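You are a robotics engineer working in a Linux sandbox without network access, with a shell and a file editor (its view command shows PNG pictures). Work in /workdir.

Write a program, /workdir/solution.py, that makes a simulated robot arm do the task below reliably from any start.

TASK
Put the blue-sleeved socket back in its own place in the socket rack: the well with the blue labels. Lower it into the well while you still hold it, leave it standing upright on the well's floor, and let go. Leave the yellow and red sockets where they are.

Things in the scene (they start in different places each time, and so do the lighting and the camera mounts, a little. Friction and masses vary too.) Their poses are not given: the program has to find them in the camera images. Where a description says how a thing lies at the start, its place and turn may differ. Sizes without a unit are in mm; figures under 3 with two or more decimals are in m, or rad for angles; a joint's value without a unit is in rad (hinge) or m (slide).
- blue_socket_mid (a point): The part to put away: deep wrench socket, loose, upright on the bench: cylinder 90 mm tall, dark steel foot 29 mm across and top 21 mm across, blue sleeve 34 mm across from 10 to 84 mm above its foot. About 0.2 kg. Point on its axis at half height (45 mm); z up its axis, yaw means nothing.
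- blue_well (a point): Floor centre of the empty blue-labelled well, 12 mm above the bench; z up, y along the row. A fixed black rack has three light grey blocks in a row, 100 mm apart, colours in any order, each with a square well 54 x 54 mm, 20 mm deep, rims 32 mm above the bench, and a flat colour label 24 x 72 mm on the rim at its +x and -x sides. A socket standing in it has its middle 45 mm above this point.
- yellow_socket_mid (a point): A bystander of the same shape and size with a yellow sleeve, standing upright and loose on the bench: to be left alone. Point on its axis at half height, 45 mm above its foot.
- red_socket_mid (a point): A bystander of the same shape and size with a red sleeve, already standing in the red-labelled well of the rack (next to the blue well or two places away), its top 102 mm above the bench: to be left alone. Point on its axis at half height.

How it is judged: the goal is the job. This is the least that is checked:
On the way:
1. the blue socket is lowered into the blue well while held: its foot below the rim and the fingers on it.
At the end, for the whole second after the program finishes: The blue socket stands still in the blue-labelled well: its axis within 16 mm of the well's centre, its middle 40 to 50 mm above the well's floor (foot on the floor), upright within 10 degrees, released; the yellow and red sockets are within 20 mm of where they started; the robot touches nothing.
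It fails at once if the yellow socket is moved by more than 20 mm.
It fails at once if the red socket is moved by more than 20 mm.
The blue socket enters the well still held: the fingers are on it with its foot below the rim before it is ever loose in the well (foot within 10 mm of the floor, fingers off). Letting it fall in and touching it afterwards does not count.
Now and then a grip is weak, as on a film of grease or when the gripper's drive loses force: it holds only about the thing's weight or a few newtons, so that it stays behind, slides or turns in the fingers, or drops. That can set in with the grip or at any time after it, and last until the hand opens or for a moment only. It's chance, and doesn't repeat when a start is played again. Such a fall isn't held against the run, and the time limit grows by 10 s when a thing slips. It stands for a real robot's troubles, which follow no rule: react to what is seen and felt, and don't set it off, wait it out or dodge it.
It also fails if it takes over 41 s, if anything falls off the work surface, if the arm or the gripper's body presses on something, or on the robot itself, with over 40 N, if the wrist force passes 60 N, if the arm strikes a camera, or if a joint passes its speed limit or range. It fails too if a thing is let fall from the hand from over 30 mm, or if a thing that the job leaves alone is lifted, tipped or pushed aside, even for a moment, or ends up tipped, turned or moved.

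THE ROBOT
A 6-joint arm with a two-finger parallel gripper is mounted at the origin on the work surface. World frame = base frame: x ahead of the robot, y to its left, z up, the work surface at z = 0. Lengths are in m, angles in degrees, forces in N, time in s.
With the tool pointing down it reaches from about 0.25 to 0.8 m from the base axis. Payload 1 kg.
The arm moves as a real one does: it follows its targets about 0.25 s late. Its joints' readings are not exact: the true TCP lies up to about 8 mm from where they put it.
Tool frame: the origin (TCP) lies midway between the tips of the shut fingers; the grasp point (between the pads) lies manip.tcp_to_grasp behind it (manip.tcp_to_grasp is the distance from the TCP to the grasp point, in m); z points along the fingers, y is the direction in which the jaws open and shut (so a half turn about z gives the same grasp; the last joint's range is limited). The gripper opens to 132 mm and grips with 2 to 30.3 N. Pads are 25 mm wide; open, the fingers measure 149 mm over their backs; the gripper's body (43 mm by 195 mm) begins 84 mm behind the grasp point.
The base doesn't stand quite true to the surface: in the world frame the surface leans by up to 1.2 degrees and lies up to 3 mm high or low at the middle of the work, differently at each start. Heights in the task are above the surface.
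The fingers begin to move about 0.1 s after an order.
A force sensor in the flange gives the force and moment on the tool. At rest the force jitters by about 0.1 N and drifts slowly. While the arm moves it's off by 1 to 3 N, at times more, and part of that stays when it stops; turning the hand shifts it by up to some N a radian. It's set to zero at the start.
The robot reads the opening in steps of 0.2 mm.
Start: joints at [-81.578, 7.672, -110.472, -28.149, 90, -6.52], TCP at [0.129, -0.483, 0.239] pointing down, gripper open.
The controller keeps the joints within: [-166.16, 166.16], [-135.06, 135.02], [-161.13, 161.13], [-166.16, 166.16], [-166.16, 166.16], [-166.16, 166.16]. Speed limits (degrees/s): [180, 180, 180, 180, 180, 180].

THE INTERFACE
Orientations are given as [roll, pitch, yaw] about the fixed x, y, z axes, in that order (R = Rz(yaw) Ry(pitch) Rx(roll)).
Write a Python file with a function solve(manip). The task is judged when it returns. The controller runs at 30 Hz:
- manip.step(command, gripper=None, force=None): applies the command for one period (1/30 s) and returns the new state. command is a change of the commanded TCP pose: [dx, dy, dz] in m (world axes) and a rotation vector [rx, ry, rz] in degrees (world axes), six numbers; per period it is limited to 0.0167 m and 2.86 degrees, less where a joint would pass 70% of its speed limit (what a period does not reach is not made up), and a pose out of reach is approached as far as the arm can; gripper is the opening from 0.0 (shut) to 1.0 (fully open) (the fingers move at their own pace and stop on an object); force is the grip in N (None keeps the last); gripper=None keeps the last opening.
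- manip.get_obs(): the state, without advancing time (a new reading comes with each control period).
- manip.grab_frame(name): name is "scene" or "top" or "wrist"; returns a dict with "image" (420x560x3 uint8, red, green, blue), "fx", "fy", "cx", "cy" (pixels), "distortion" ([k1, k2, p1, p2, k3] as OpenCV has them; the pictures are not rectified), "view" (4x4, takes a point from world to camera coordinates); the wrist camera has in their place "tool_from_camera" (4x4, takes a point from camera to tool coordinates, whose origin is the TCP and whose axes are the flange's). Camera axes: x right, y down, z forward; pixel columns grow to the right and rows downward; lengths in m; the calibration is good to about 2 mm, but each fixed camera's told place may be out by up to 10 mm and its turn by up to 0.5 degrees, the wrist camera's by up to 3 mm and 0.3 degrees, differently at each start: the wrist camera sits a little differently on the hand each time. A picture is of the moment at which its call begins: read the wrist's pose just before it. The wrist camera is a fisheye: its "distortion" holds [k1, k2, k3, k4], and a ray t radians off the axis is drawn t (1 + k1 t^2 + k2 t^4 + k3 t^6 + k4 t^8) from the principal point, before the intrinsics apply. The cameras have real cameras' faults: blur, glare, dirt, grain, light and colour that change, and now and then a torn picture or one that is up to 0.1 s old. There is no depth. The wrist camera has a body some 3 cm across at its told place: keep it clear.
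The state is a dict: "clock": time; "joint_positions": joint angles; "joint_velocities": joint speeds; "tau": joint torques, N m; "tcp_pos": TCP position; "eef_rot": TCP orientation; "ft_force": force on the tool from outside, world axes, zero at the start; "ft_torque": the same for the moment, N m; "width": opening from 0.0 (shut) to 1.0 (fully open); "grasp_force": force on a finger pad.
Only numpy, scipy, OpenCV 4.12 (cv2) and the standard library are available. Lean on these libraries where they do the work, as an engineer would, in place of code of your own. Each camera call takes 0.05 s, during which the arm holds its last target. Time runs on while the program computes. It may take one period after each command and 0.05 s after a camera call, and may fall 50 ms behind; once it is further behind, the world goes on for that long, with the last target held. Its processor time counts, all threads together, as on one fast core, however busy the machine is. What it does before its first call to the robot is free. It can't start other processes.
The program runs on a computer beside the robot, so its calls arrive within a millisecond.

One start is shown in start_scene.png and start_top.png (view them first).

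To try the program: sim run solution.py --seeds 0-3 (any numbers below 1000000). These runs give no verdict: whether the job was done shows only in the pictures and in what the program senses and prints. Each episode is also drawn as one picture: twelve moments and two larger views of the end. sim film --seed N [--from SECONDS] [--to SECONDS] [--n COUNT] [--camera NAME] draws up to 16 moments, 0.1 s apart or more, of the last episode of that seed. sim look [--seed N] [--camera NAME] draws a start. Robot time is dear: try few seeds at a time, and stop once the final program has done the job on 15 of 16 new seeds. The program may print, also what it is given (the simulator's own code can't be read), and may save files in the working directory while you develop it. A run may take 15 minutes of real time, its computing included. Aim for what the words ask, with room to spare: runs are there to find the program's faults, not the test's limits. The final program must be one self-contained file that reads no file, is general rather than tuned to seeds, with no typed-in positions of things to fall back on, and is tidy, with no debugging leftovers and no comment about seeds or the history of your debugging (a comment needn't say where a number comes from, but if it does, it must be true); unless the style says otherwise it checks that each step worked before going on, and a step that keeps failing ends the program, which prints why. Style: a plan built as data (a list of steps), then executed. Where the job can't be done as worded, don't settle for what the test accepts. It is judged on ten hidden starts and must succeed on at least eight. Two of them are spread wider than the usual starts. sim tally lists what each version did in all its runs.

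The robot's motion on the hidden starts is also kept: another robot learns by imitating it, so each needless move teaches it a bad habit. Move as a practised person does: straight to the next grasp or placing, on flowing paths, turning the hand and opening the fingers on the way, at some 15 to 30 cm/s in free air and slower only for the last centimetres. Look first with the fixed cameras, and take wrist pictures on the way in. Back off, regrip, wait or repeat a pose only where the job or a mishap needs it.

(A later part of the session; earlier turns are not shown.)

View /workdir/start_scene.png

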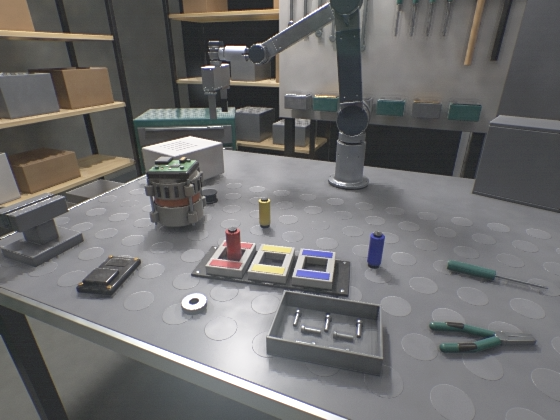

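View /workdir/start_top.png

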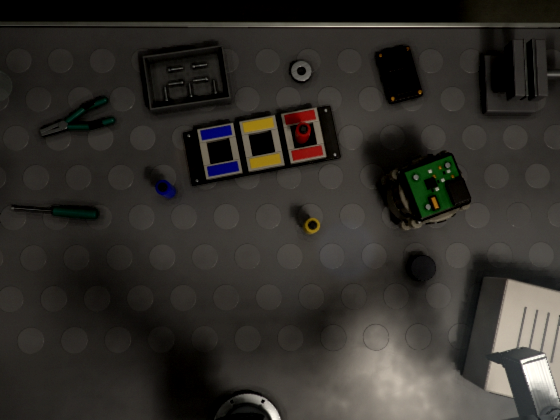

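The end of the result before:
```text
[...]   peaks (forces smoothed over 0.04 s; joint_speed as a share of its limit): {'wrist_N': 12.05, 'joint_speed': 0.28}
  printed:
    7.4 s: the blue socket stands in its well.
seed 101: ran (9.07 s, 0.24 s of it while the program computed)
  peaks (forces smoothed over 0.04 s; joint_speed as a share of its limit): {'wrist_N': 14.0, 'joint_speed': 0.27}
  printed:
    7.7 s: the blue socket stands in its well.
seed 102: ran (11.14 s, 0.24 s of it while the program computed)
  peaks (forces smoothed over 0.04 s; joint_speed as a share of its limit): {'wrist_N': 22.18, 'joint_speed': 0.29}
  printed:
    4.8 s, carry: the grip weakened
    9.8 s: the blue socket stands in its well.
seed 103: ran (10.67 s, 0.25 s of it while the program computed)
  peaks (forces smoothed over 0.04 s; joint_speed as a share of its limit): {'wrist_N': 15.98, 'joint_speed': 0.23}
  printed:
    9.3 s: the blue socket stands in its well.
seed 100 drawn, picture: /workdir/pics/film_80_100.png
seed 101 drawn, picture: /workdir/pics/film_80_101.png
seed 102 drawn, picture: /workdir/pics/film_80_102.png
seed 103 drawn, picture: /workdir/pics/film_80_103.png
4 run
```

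```bash
cd /workdir && sim run solution.py --seeds 104-107; cat > ends.py <<'E'
import sys,glob,cv2,numpy as np,os
ims=[]
for s in range(int(sys.argv[1]),int(sys.argv[2])+1):
    f=max(glob.glob(f'pics/film_*_{s}.png'),key=os.path.getmtime); im=cv2.imread(f)
    e=np.hstack([cv2.resize(im[450:675,900:1200],(400,300)),cv2.resize(im[675:],(800,300),interpolation=cv2.INTER_AREA)]); cv2.putText(e,str(s),(5,290),0,1,(0,255,255),2); ims.append(e)
cv2.imwrite(sys.argv[3],np.vstack(ims))
E
python ends.py 100 103 pics/e1.png; python ends.py 104 107 pics/e2.png
```

View /workdir/pics/e1.png

View /workdir/pics/e2.png

```text
seed 104: ran (8.98 s, 0.22 s of it while the program computed)
  peaks (forces smoothed over 0.04 s; joint_speed as a share of its limit): {'wrist_N': 6.37, 'joint_speed': 0.23}
  printed:
    7.6 s: the blue socket stands in its well.
seed 105: ran (9.62 s, 0.23 s of it while the program computed)
  peaks (forces smoothed over 0.04 s; joint_speed as a share of its limit): {'wrist_N': 14.49, 'joint_speed': 0.22}
  printed:
    8.3 s: the blue socket stands in its well.
seed 106: ran (8.58 s, 0.22 s of it while the program computed)
  peaks (forces smoothed over 0.04 s; joint_speed as a share of its limit): {'wrist_N': 5.73, 'joint_speed': 0.23}
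  printed:
    7.2 s: the blue socket stands in its well.
seed 107: ran (8.82 s, 0.21 s of it while the program computed)
  peaks (forces smoothed over 0.04 s; joint_speed as a share of its limit): {'wrist_N': 9.48, 'joint_speed': 0.24}
  printed:
    7.5 s: the blue socket stands in its well.
seed 104 drawn, picture: /workdir/pics/film_84_104.png
seed 105 drawn, picture: /workdir/pics/film_84_105.png
seed 106 drawn, picture: /workdir/pics/film_84_106.png
seed 107 drawn, picture: /workdir/pics/film_84_107.png
4 run
```

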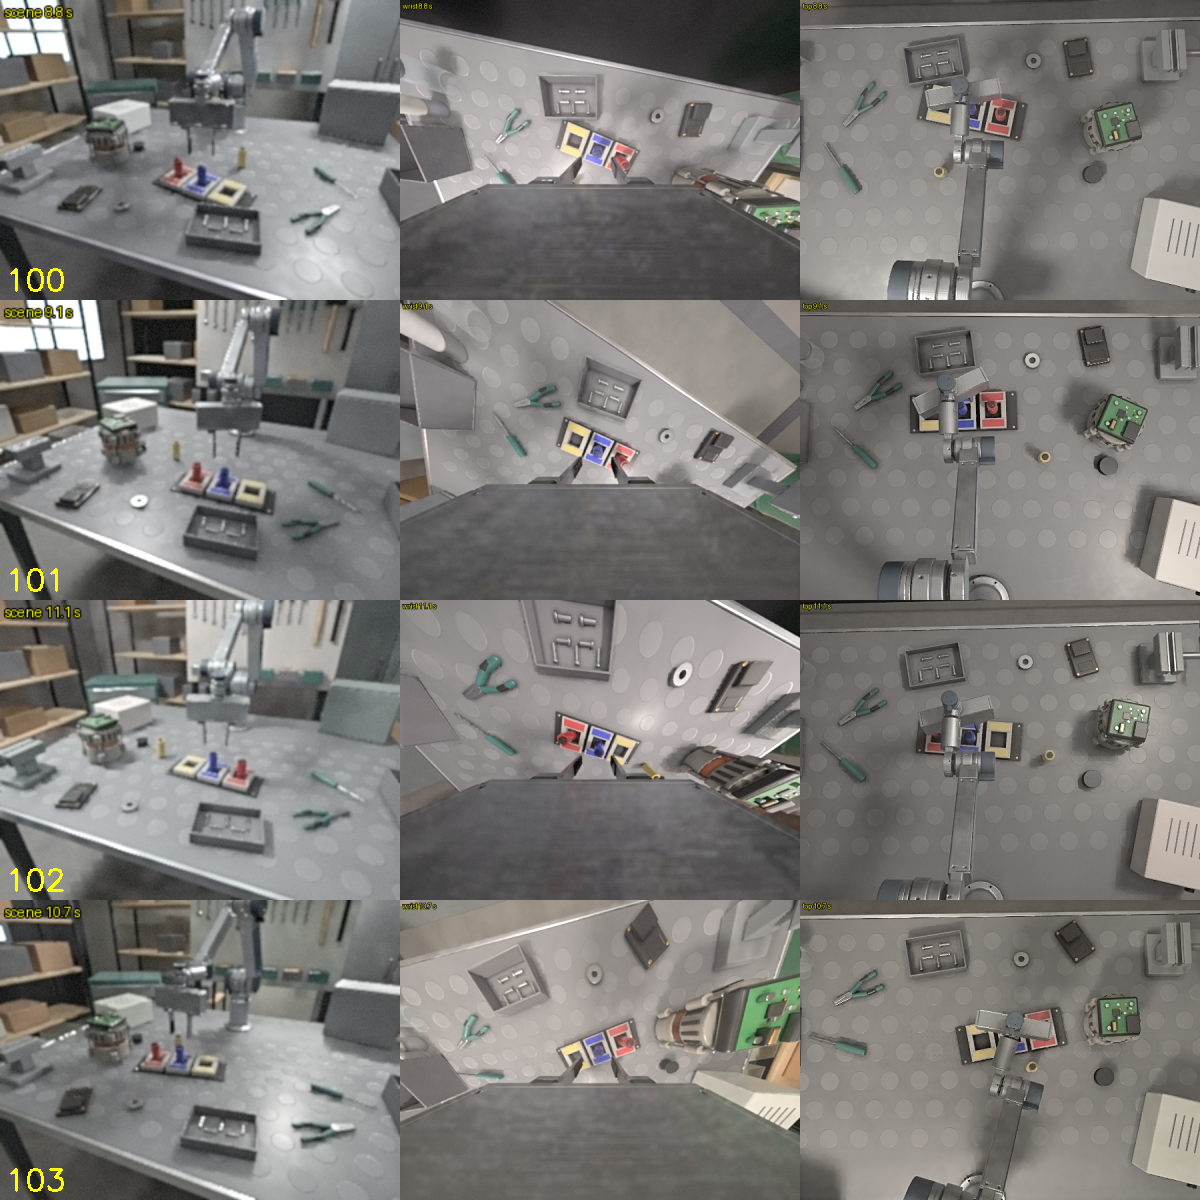

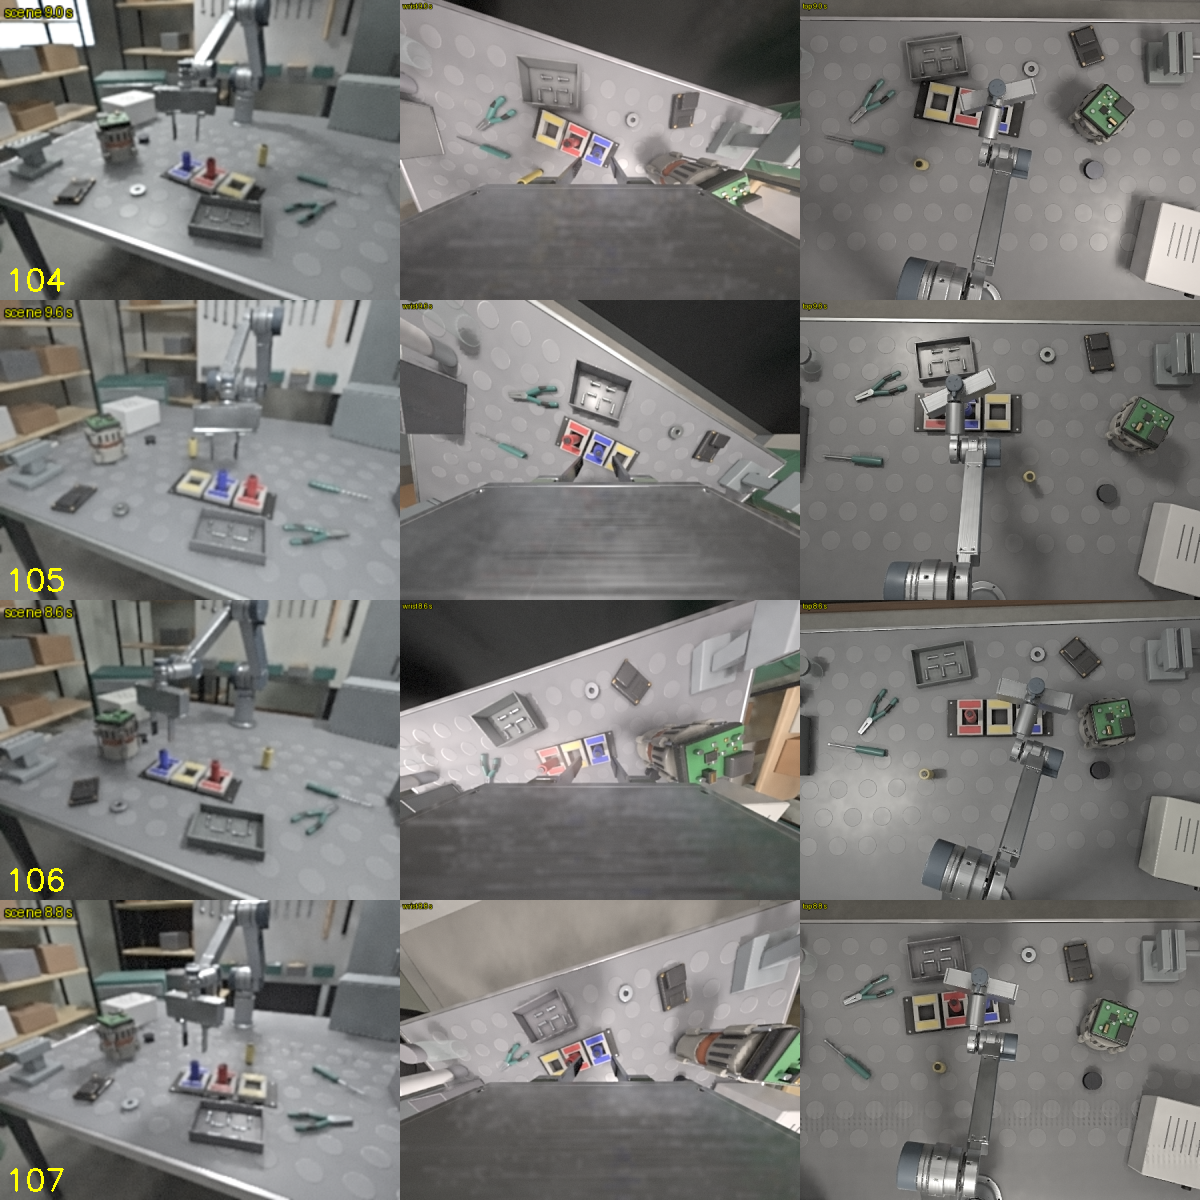

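View /workdir/pics/film_80_103.png

```bash
cd /workdir && sim run solution.py --seeds 108-111; python ends.py 108 111 pics/e3.png
```

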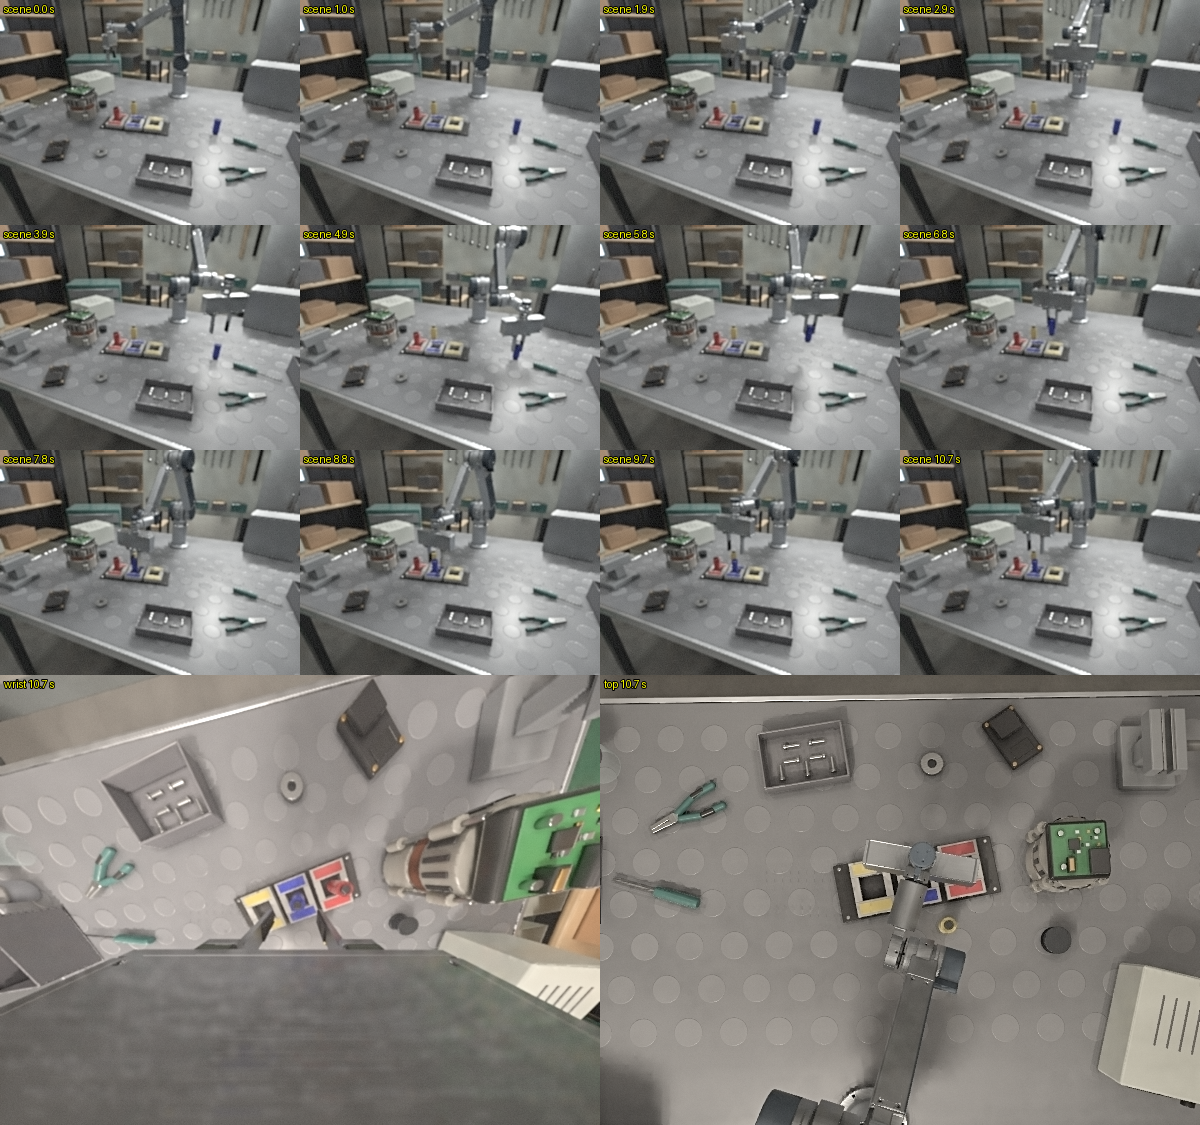

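```text
seed 108: ran (8.74 s, 0.21 s of it while the program computed)
  peaks (forces smoothed over 0.04 s; joint_speed as a share of its limit): {'wrist_N': 11.36, 'joint_speed': 0.29}
  printed:
    7.4 s: the blue socket stands in its well.
seed 109: ran (21.62 s, 0.88 s of it while the program computed)
  peaks (forces smoothed over 0.04 s; joint_speed as a share of its limit): {'wrist_N': 25.09, 'joint_speed': 0.34}
  printed:
    8.3 s, withdraw: the socket does not stand in the well
    10.6 s, reach: the wrist camera does not see the socket
    14.8 s, carry: the socket met something above the well's floor
    15.5 s, carry: the socket slides in the fingers
    20.3 s: the blue socket stands in its well.
seed 110: ran (9.69 s, 0.23 s of it while the program computed)
  peaks (forces smoothed over 0.04 s; joint_speed as a share of its limit): {'wrist_N': 11.88, 'joint_speed': 0.26}
  printed:
    8.3 s: the blue socket stands in its well.
seed 111: ran (8.37 s, 0.21 s of it while the program computed)
  peaks (forces smoothed over 0.04 s; joint_speed as a share of its limit): {'wrist_N': 11.84, 'joint_speed': 0.28}
  printed:
    7.0 s: the blue socket stands in its well.
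seed 108 drawn, picture: /workdir/pics/film_88_108.png
seed 109 drawn, picture: /workdir/pics/film_88_109.png
seed 110 drawn, picture: /workdir/pics/film_88_110.png
seed 111 drawn, picture: /workdir/pics/film_88_111.png
4 run
```

```bash
cd /workdir && sim film --seed 109 --from 4 --to 10 --n 16 --camera wrist; sim film --seed 109 --from 4 --to 21 --n 16 --camera scene; sim tally | tail -4
```

View /workdir/pics/film_88_109.png

```text
picture: /workdir/pics/part_1_109.png
picture: /workdir/pics/part_2_109.png
version 12, dev.py: 4 runs, on seeds 31-34; peak wrist force 14 N, highest fall 95 mm, largest shift of a thing to be left alone 55 mm
version 13, dev.py: 4 runs, on seeds 32-35; peak wrist force 14 N, highest fall 93 mm, largest shift of a thing to be left alone 48 mm
version 14, dev.py: 4 runs, on seeds 32-35; peak wrist force 26 N, highest fall 73 mm, largest shift of a thing to be left alone 53 mm
version 15, solution.py as it stands: 12 runs, on seeds 100-111; peak wrist force 25 N, highest fall 0 mm, largest shift of a thing to be left alone 0 mm
```

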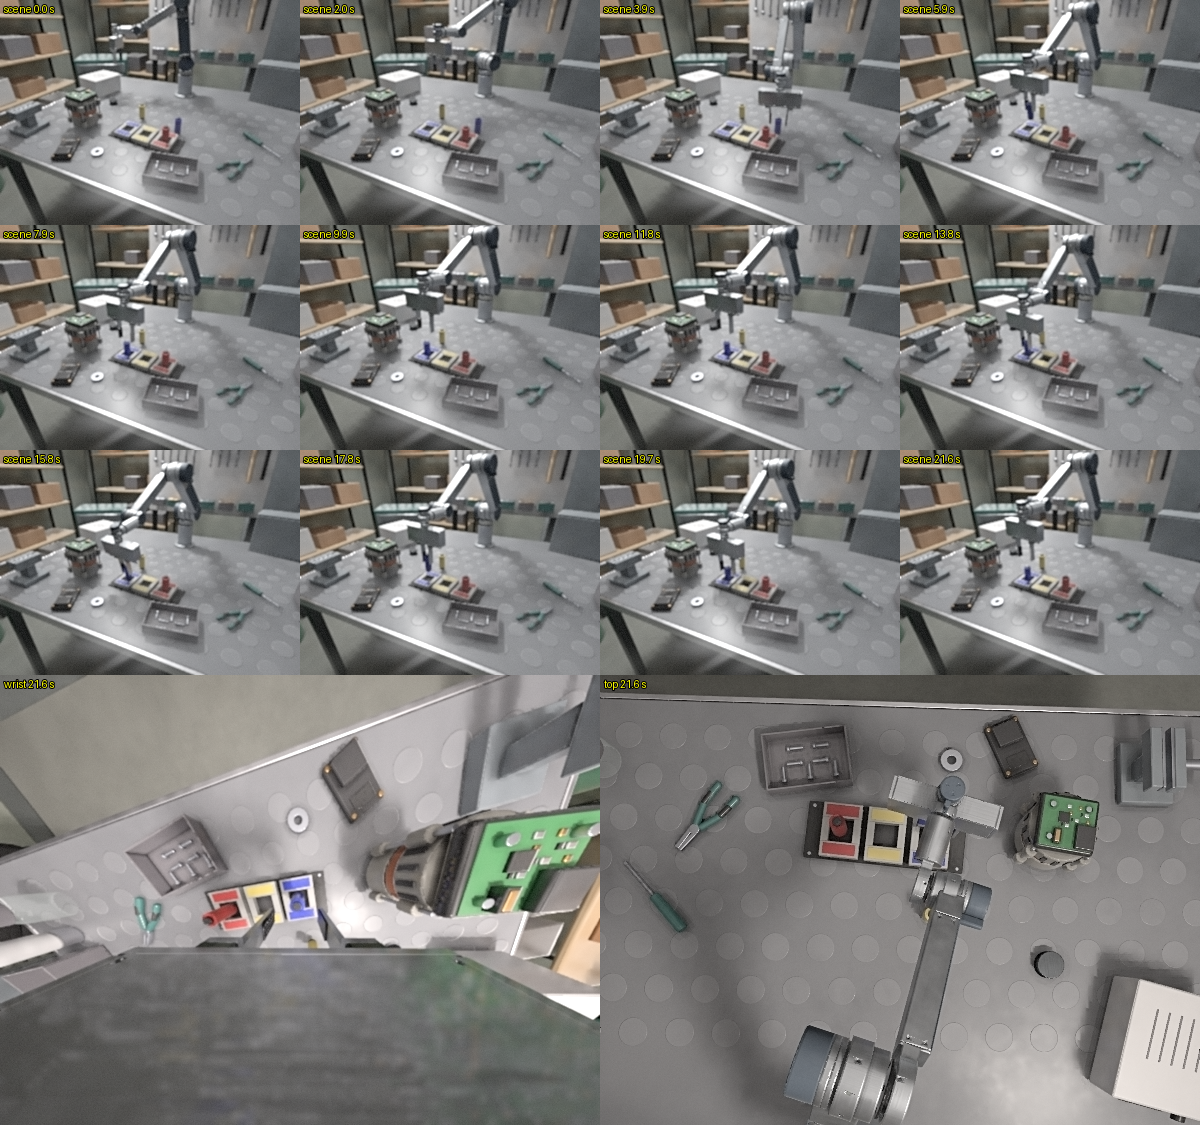

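```bash
cd /workdir && cat solution.py rec.py > dev.py; sim run dev.py --seeds 109; ls -t r/*.log | head -1 | xargs awk '$1>4.5 && $1<11' | cut -c1-190
```

View /workdir/pics/part_1_109.png

```bash
cd /workdir && cat vis.py; grep -l ends.pkl *.py | xargs tail -n 40
```

```text
seed 109: ran (21.55 s, 0.88 s of it while the program computed)
  peaks (forces smoothed over 0.04 s; joint_speed as a share of its limit): {'wrist_N': 11.63, 'joint_speed': 0.36}
  printed:
    7.0 seated foot [  2.2  -1.1 -21.7] slid [0. 0. 0.] gripped [-0.2  1.   1.9] F [-1.3  8.  10.4] clear 60
    8.3 locate [ 640.5 -136.5   44.1] [43.5 28.1 24.5] 0.97
    8.3 s, withdraw: the socket does not stand in the well
    9.1 locate [ 636.3 -137.4   44.1] [43.8 27.5 24.6] 0.97
    9.4 locate [ 640.7 -136.1   44.1] [43.7 27.8 24.5] 1.0
    9.7 locate [ 636.7 -137.3   44.1] [44.  27.3 24.6] 0.97
    10.0 locate [ 640.7 -134.3   56.1] [ 0.   0.  57.3] 0.82
    10.2 locate [ 636.4 -137.5   44.1] [43.8 27.6 24.6] 1.0
    10.5 locate [ 640.2 -136.4   44.1] [43.6 27.9 24.5] 0.97
    18.7 seated foot [ -0.1  -0.  -31.3] slid [0. 0. 0.] gripped [-3.2 -0.   1.3] F [-2.5 -2.1 -2.1] clear 36
      final [0.73] [-4.9  0.7 26.2] 0.54
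    20.2 s: the blue socket stands in its well.
    rec 071759_9969 max|j6| 45
seed 109 drawn, picture: /workdir/pics/film_89_109.png
1 run
4.67   held [-0.2  1.   1.9] ax[  0.2   0.  -57.3] raw [528.9  89.8  51.7] sup [0.91] w 33.7 g 21.9 tcp [528.9  90.9  53.6]
4.88   held [-0.2  1.   1.9] ax[  0.2   0.  -57.3] raw [529.9  87.3  94.8] sup [0.91] w 33.7 g 21.9 tcp [530.   88.4  96.7]
5.10 rack [ 630.4 -137.5   30.7] ax[ 0.  -0.  57.3] raw [ 630.2 -139.1   30.8] sup [0.98] w 33.7 g 21.9 tcp [545.6  57.5 134.5]
5.10   held [-0.2  1.   1.9] ax[  0.2   0.  -57.3] raw [545.5  56.5 132.6] sup [0.88] w 33.7 g 21.9 tcp [545.6  57.5 134.5]
5.32 rack [ 630.4 -138.4   30.6] ax[ 0.  -0.  57.3] raw [ 629.8 -138.8   30.6] sup [1.0] w 33.7 g 21.9 tcp [568.3   7.5 151.2]
5.32   held [-0.2  1.   1.9] ax[  0.2   0.  -57.3] raw [569.8   6.4 143.2] sup [0.75, 0.73, 0.36, 0.64, 0.43] w 33.7 g 21.9 tcp [568.3   7.5 151.2]
5.53 rack [ 630.2 -138.4   30.7] ax[ 0.  -0.  57.3] raw [ 629.5 -138.1   31.1] sup [1.0] w 33.7 g 21.9 tcp [591.5 -46.4 152.3]
5.53   held [-0.2  1.   1.9] ax[  0.2   0.  -57.3] raw [591.  -47.3 150.7] sup [0.77, 0.77, 0.75, 0.87, 0.75] w 33.7 g 21.9 tcp [591.5 -46.4 152.3]
5.75 rack [ 629.8 -138.4   30.8] ax[ 0.  -0.  57.3] raw [ 629.  -137.5   31.3] sup [1.0] w 33.7 g 21.9 tcp [612.4 -94.6 145.1]
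5.75   held [-0.2  1.   1.9] ax[  0.2   0.  -57.3] raw [612.1 -95.6 143.2] sup [0.76] w 33.7 g 21.9 tcp [612.4 -94.6 145.1]
5.97 rack [ 629.5 -138.1   31.1] ax[ 0.  -0.  57.3] raw [ 629.1 -137.4   31.4] sup [0.99] w 33.7 g 21.9 tcp [ 624.3 -125.3  122.6]
5.97   held [-0.2  1.   1.9] ax[  0.2   0.  -57.3] raw [ 623.8 -126.3  120.7] sup [0.79] w 33.7 g 21.9 tcp [ 624.3 -125.3  122.6]
6.18 rack [ 629.2 -137.5   31.1] ax[ 0.  -0.  57.3] raw [ 629.2 -137.3   30.9] sup [0.99] w 33.7 g 21.9 tcp [ 628.  -134.4   95.1]
6.18   held [-0.2  1.   1.9] ax[  0.2   0.  -57.3] raw [ 627.5 -135.3   93.2] sup [0.81] w 33.7 g 21.9 tcp [ 628.  -134.4   95.1]
8.30 locate [ 640.5 -136.5   44.1] ax[43.5 28.1 24.5] raw [ 638.5 -136.1   56.1] sup [0.24, 0.5, 0.5, 0.33, 0.77] w 70.0 g 0.0 tcp [ 629.9 -137.2  138.5]
9.14 locate [ 636.3 -137.4   44.1] ax[43.8 27.5 24.6] raw [ 636.8 -137.1   56.1] sup [0.32, 0.39, 0.62, 0.4, 0.73] w 70.0 g 0.0 tcp [ 629.8 -137.1  156.3]
9.42 locate [ 640.7 -136.1   44.1] ax[43.7 27.8 24.5] raw [ 638.2 -136.    56.1] sup [0.4, 0.52, 0.65, 0.32, 0.71] w 70.0 g 0.0 tcp [ 629.7 -137.1  156.8]
9.69 locate [ 636.7 -137.3   44.1] ax[44.  27.3 24.6] raw [ 638.5 -136.1   56.1] sup [0.27, 0.38, 0.65, 0.38, 0.77] w 70.0 g 0.0 tcp [ 629.7 -137.1  157. ]
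9.97 locate [ 640.7 -134.3   56.1] ax[ 0.   0.  57.3] raw [ 636.8 -137.    56.1] sup [0.34, 0.75, 0.65, 0.39, 0.7] w 70.0 g 0.0 tcp [ 629.7 -137.1  157. ]
10.25 locate [ 636.4 -137.5   44.1] ax[43.8 27.6 24.6] raw [ 636.7 -137.1   56.1] sup [0.37, 0.77, 0.68, 0.36, 0.73] w 70.0 g 0.0 tcp [ 629.8 -137.1  157.1]
10.52 locate [ 640.2 -136.4   44.1] ax[43.6 27.9 24.5] raw [ 638.1 -136.1   56.1] sup [0.31, 0.76, 0.68, 0.32, 0.71] w 70.0 g 0.0 tcp [ 629.8 -137.1  157.1]
10.73 rack [ 629.2 -137.4   31.2] ax[ 0.  -0.  57.3] raw [ 629.2 -137.2   31.2] sup [0.96] w 70.0 g 0.0 tcp [ 629.8 -137.1  157.1]
10.73   sock [ 640.2 -136.3   44.2] ax[43.6 27.9 24.5] raw [ 610.9 -147.    43.3] sup [0.66] w 70.0 g 0.0 tcp [ 629.8 -137.1  157.1]
10.95 rack [ 629.2 -137.3   31.2] ax[ 0.  -0.  57.3] raw [ 629.2 -137.2   31.1] sup [0.96] w 70.0 g 0.0 tcp [ 630.6 -137.7  158.8]
10.95   sock [ 611.2 -148.4   43.3] ax[47.2 21.  24.7] raw [ 611.2 -148.4   43.3] sup [0.76] w 70.0 g 0.0 tcp [ 630.6 -137.7  158.8]
```

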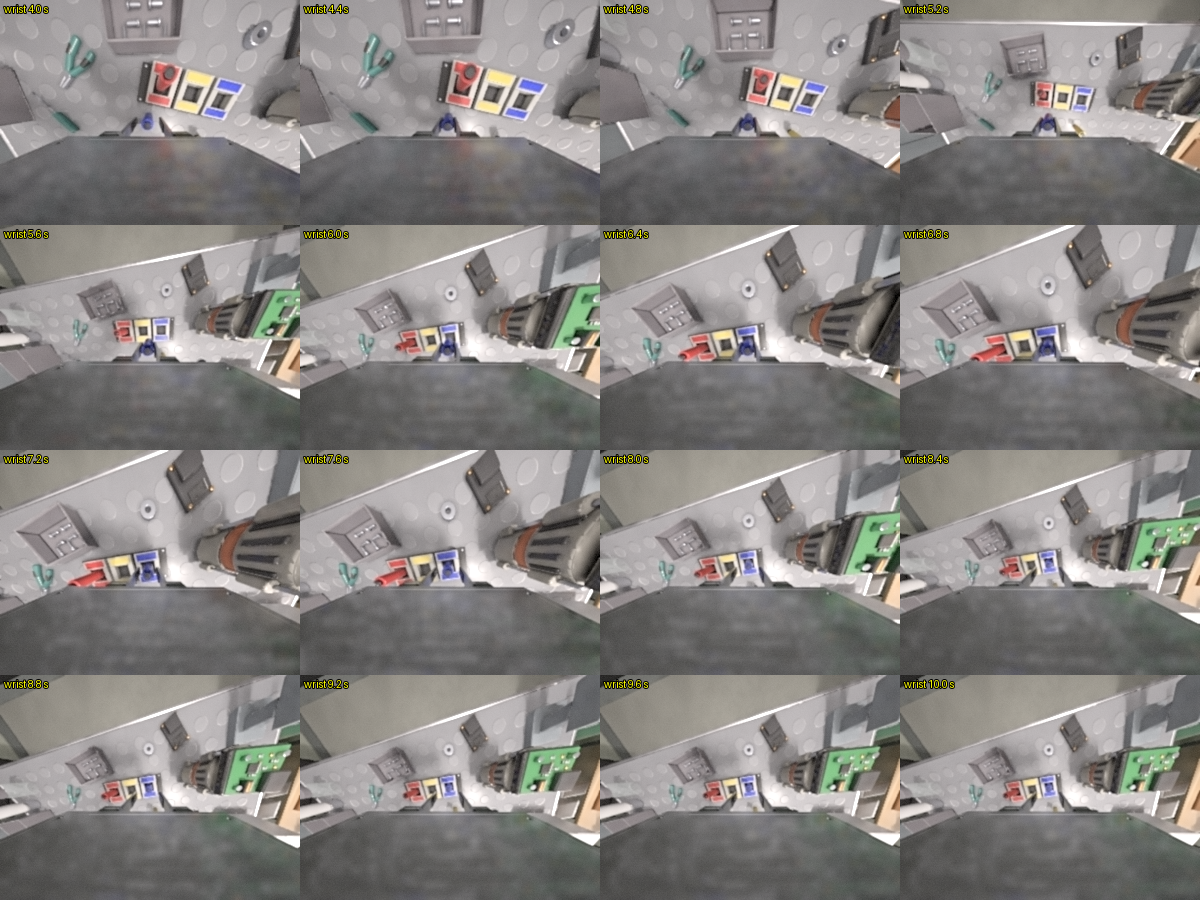

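```text
import itertools
from dataclasses import dataclass

import cv2
import numpy as np
from scipy.ndimage import map_coordinates
from scipy.optimize import least_squares
from scipy.spatial.transform import Rotation

cv2.setNumThreads(1)
UP = np.array([0.0, 0.0, 1.0])
SOCKET_HEIGHT, SLEEVE_RADIUS, SLEEVE_FROM, SLEEVE_TO = 0.090, 0.017, 0.010, 0.084
RIM_HEIGHT, WELL_DEPTH, WELL_PITCH = 0.032, 0.020, 0.100
LABEL_HALF, LABEL_OFFSET = np.array([0.012, 0.036]), 0.0435
BENCH_MIN, BENCH_MAX = np.array([0.15, -0.55]), np.array([0.85, 0.55])

def unit(v):
    return v / np.linalg.norm(v)

def pose(position, rotation):
    matrix = np.eye(4)
    matrix[:3, :3], matrix[:3, 3] = rotation.as_matrix(), position
    return matrix

def apply(matrix, points):
    return points @ matrix[:3, :3].T + matrix[:3, 3]

def nudged(matrix, change):
    return matrix @ pose(change[:3], Rotation.from_rotvec(change[3:]))

class View:
    def __init__(self, frame, tool=None):
        self.tool = tool
        self.lens = cv2 if tool is None else cv2.fisheye
        self.camera = np.linalg.inv(frame["view"]) if tool is None else tool @ frame["tool_from_camera"]
        self.from_world = np.linalg.inv(self.camera)
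        self.eye = self.camera[:3, 3]
        self.k = np.array([[frame["fx"], 0, frame["cx"]], [0, frame["fy"], frame["cy"]], [0, 0, 1]])
        self.distortion = np.asarray(frame["distortion"], float)
        image = cv2.GaussianBlur(frame["image"].astype(np.float32), (0, 0), 0.8)
        grey = np.median(image[100:320:6, 140:420:6].reshape(-1, 3), axis=0) + 5
        r, g, b = (c * float(grey.mean() / m) for c, m in zip(cv2.split(image), grey))
        self.light = (r + g + b) / 3
        scale = np.maximum(np.maximum(r, g), b) + float(8 + 0.25 * grey.mean())
        self.colour = {"blue": (b - np.maximum(r, g)) / scale,
                       "yellow": (np.minimum(r, g) - b) / scale,
                       "red": (r - np.maximum(g, b)) / scale,
                       "green": (g - np.maximum(r, b)) / scale}

    def project(self, points):
        local = apply(self.from_world, points.reshape(-1, 1, 3))
        local[..., 2] = np.maximum(local[..., 2], 1e-3)
        pixels = self.lens.projectPoints(local, np.zeros(3), np.zeros(3), self.k, self.distortion)[0]
        return pixels.reshape(*points.shape[:-1], 2)

    def on_level(self, pixels, height):
        flat = self.lens.undistortPoints(np.asarray(pixels, float).reshape(-1, 1, 2), self.k, self.distortion)
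        rays = np.c_[flat.reshape(-1, 2), np.ones(len(flat))] @ self.camera[:3, :3].T
        return self.eye + rays * (height - self.eye[2]) / np.minimum(rays[:, 2:], -1e-3)

def sample(image, pixels):
    return map_coordinates(image, [pixels[..., 1], pixels[..., 0]], order=1)


def rectangle(centre, half, count):
    along = (np.arange(count) + 0.5) / count * 2 - 1
    across = along[::1] if False else np.array([-0.4, 0.4])
    ring = np.vstack([np.c_[np.ones(count), along], np.c_[-across, np.ones(2)],
                      np.c_[-np.ones(count), -along], np.c_[across, -np.ones(2)]])
    normals = np.where(np.abs(ring) == 1, ring, 0)
    flat = np.zeros(len(ring))
    return np.c_[centre + ring * half, flat], np.c_[-normals[:, 1], normals[:, 0], flat], np.c_[normals, flat]


def rack_outline(places):
    """Label edges, in the frame at the centre of the blue well's rim."""
    edges = [(colour, rectangle([side * LABEL_OFFSET, place * WELL_PITCH], LABEL_HALF, 7))
             for colour, place in places.items() for side in (-1, 1)]
    colours = np.concatenate([[colour] * len(edge[0]) for colour, edge in edges])
    parts = [np.vstack(part) for part in zip(*(edge for _, edge in edges))]
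    return lambda eye: (colours, *parts)


def sleeve_outline(colour):
    def outline(eye):
        facing = np.arctan2(eye[1], eye[0])
        spread = np.arccos(min(1.0, SLEEVE_RADIUS / max(np.hypot(*eye[:2]), 1e-6)))
        ends = np.array([SLEEVE_FROM, SLEEVE_TO]) - SOCKET_HEIGHT / 2
        points, tangents, outward = [], [], []
        def radial(angles):
            return np.c_[np.cos(angles), np.sin(angles), np.zeros(len(angles))]
        for end in ends:
            face_seen = (eye[2] - end) * end > 0
            middle, half = (facing + np.pi, np.pi - spread) if face_seen else (facing, spread)
            ring = radial(middle + half * np.linspace(-0.85, 0.85, max(2, int(8 * half))))
            points.append(SLEEVE_RADIUS * ring + end * UP)
            tangents.append(np.cross(UP, ring))
            outward.append(ring if face_seen else np.tile(np.sign(end) * UP, (len(ring), 1)))
        for side in (-1, 1):
            ring = radial(np.full(max(2, int(7 * spread)), facing + side * spread))
            points.append(SLEEVE_RADIUS * ring + np.outer(np.linspace(*(0.9 * ends), len(ring)), UP))
            tangents.append(np.tile(UP, (len(ring), 1)))
            outward.append(ring)
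        points = np.vstack(points)
        return np.full(len(points), colour), points, np.vstack(tangents), np.vstack(outward)
    return outline


def drawn(view, outline, where):
    colours, points, tangents, outward = outline(apply(np.linalg.inv(where), view.eye))
    pixels, along, out = view.project(apply(where, np.stack([points, points + 1e-3 * tangents, points + 1e-3 * outward])))
    normals = (along - pixels) @ np.array([[0, 1], [-1, 0]])
    normals *= np.sign(np.sum(normals * (out - pixels), axis=1, keepdims=True))
    return colours, points, pixels, normals / (np.linalg.norm(normals, axis=1, keepdims=True) + 1e-12)


def read(view, colours, pixels):
    values = np.zeros(pixels.shape[:-1])
    for colour in set(colours):
        values[colours == colour] = sample(view.colour[colour], pixels[colours == colour])
    return values


@dataclass
class Fit:
    pose: np.ndarray
    support: float
    contrast: float


def fit(view, outline, guess, freedom, reach=0.0, hidden=None):
    """Lay an outline on the colour edges near a guessed pose."""
    freedom = np.asarray(freedom, float)
    change = np.zeros(6)
    shift = np.zeros(2)
    for stage, span in enumerate((3.0, 3.0, 2.0)):
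        colours, points, pixels, normals = drawn(view, outline, nudged(guess, change))
        seen = np.ones(len(points), bool) if hidden is None else ~hidden(apply(nudged(guess, change), points))
        if seen.sum() < 12:
            return Fit(guess, 0.0, 0.0)
        colours, points, pixels, normals = colours[seen], points[seen], pixels[seen], normals[seen]
        if stage == 0 and reach:
            radius = reach * view.k[0, 0] / np.linalg.norm(guess[:3, 3] - view.eye)
            steps = np.linspace(-radius, radius, 2 * int(min(radius / 1.5, 7)) + 3)
            shifts = np.array(list(itertools.product(steps, steps)))
            gap = max(2.0, 0.6 * (steps[1] - steps[0]))
            inner, outer = (read(view, colours, (pixels + side * gap * normals)[:, None] + shifts) for side in (-1, 1))
            shift = shifts[np.argmax(np.clip(inner - outer, -0.25, 0.25).sum(axis=0))]
        offsets = np.arange(-span - 1, span + 1.01, 0.5)
        start = pixels + shift * (stage == 0)
        profile = read(view, colours, start[:, None] + offsets[:, None] * normals[:, None])
        drop = profile[:, :-4] - profile[:, 4:]
        strength = drop.max(axis=1)
        weight = np.maximum(drop - 0.6 * strength[:, None], 0) + 1e-9
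        miss = weight @ offsets[2:-2] / weight.sum(axis=1) + np.sum((start - pixels) * normals, axis=1)
        good = strength > max(0.03, 0.3 * np.percentile(strength, 70))
        trials = np.stack([apply(nudged(guess, change + step), points) for step in 1e-4 * np.eye(6)])
        slope = np.sum((view.project(trials) - pixels) * normals, axis=2).T / 1e-4
        wanted, trust = miss + slope @ change, good.astype(float)
        for _ in range(5):
            rows = slope * freedom * trust[:, None]
            change = freedom * np.linalg.solve(rows.T @ rows + np.eye(6), rows.T @ (wanted * trust))
            error = wanted - slope @ change
            trust = good / np.sqrt(1 + (error / 0.7) ** 2)
    agree = good & (np.abs(error) < 1.2)
    return Fit(nudged(guess, change), agree.mean(), float(np.mean(strength * agree)))


def upright(position, yaw=0.0):
    return pose(position, Rotation.from_euler("z", yaw))


def find_rack(view):
    cell = 0.005
    axes = [np.arange(lo, hi, cell) for lo, hi in zip(BENCH_MIN, BENCH_MAX)]
    grid = np.stack(np.meshgrid(*axes, [RIM_HEIGHT], indexing="ij"), axis=-1)[:, :, 0]
    pixels = view.project(grid).astype(np.float32)
    plans = {c: np.clip(cv2.remap(view.colour[c], pixels, None, cv2.INTER_LINEAR), 0, 0.3) for c in ("blue", "yellow", "red")}
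    patch = np.stack(np.meshgrid(*[np.arange(-15, 16) * cell] * 2, indexing="ij"), axis=-1)
    best = (-np.inf,)
    for yaw in np.radians(np.arange(-90, 90, 6)):
        row = np.array([-np.sin(yaw), np.cos(yaw)])
        across, along = np.abs(patch @ [row[1], -row[0]]), np.abs(patch @ row)
        label = (np.abs(across - LABEL_OFFSET) < LABEL_HALF[0]) & (along < LABEL_HALF[1])
        around = (across < 0.062) & (along < 0.048) & ~label
        kernel = label / label.sum() - around / around.sum()
        match = {c: np.sqrt(np.maximum(cv2.filter2D(plan, -1, kernel), 0)) for c, plan in plans.items()}
        moved = {(c, k): cv2.warpAffine(match[c], np.c_[np.eye(2), -k * WELL_PITCH / cell * row[::-1]], grid.shape[1::-1])
                 for c in ("yellow", "red") for k in (-2, -1, 1, 2)}
        for b, y, r in itertools.permutations(range(3)):
            _, score, _, (j, i) = cv2.minMaxLoc(match["blue"] + moved["yellow", y - b] + moved["red", r - b])
            if score > best[0]:
                best = (score, upright(grid[i, j], yaw), {"blue": 0, "yellow": y - b, "red": r - b})
    _, guess, places = best
    return fit(view, rack_outline(places), guess, [0.02, 0.02, 0, 0, 0, 0.1], 0.008), places


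def blobs(view, colour, level):
    count, labels, stats, _ = cv2.connectedComponentsWithStats((view.colour[colour] > level).astype(np.uint8))
    largest = [i for i in 1 + np.argsort(-stats[1:, cv2.CC_STAT_AREA])[:12] if stats[i, cv2.CC_STAT_AREA] > 40]
    return [cv2.findNonZero((labels == i).astype(np.uint8))[:, 0] for i in largest]
==> t18.py <==
import solution
from solution import *
import pickle,sys,glob
np.set_printoptions(precision=2,suppress=True,linewidth=200)
class M:
    tcp_to_grasp=.0115
    def __init__(s,F): s.F=F; s.i=0
    def get_obs(s): return s.F[s.i][1]
    def grab_frame(s,n): s.i+=1; return s.F[s.i-1][2]
rows=[];DATA=[]
for k in ('070752_4718','070827_8500','070814_5920','070812_7990','065719_9219','064834_8173','064829_6242'):
    S,F=pickle.load(open(f'r/{k}.pkl','rb'))
    if k.startswith('0648'): F=[F[0],F[2]]+F[5:]
    m=M(F); j=Job(m); j.survey(); sock=None; r=[]; seen=[]
    while m.i<len(F):
        n,o,f=F[m.i]
        if n=='wrist' and m.i+2<len(F) and F[m.i+1][0]=='top':
            i=m.i; res=j.locate(); m.i=i
            if lean(res.pose)>1.3: sock=res.pose if sock is None or res.pose[:3,2]@sock[:3,2]>0 else nudged(res.pose,[0,0,.004,0,np.pi,0])
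        v=j.arm.look(n)
        if n!='wrist': j.aligned(n,v)
        if sock is None:
            if n=='wrist': j.sight_rack(v)
            continue
        if o['grasp_force']>3: break
        ft=j.fit_sleeve(v,sock,resting(sock,0.002,yaw=.1),.012)
        if ft.support>.8: seen.append((n,o,f,v,ft.pose))
    DATA.append([(n,v,p) for n,o,f,v,p in seen])
    for i in np.unique(np.linspace(0,len(seen)-1,14).astype(int)):
        n,o,f,v,p=seen[i]; t=into(p,v.eye); ac=np.cross(UP,t); ac/=np.linalg.norm(ac)
        g=np.arange(-.07,.075,.0006)[:,None,None]*UP+np.arange(-.036,.036,.0006)[None,:,None]*ac
        im=cv2.remap(f['image'][...,::-1].copy(),v.project(apply(p,g)).astype(np.float32),None,cv2.INTER_CUBIC)
        im=np.clip(im*(130/np.median(im)),0,255).astype(np.uint8)
        cv2.putText(im,f"{n[0]} {foot_evidence(v,p):.2f} {np.degrees(np.arctan2(t[2],np.hypot(*t[:2]))):.0f}",(2,125),0,.45,(0,255,0)); r.append(im)
    while len(r)<14: r.append(r[0]*0)
    rows.append(np.hstack(r))
cv2.imwrite('pics/c.png',np.vstack(rows))
for d in DATA:
    for n,v,p in d: v.lens=None
pickle.dump(DATA,open('ends.pkl','wb'))

==> t19.py <==
import solution
from solution import *
import pickle
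D=pickle.load(open('ends.pkl','rb'))
for d in D:
    for n,v,p in d: v.lens=cv2.fisheye if n=='wrist' else cv2
for gap in (.7,1.2):
  solution.GAP=gap; print(gap)
  for d,sg in zip(D,(-1,1,1,1,-1,1,1)):
    out=[]
    for n,v,p in d:
        t=into(p,v.eye); a=np.degrees(np.arctan2(t[2],np.hypot(*t[:2])))
        out.append(f"{n[0]}{a:.0f}:{sg*foot_evidence(v,p)*1000:.0f}")
    print('  ',*out[:24])
```

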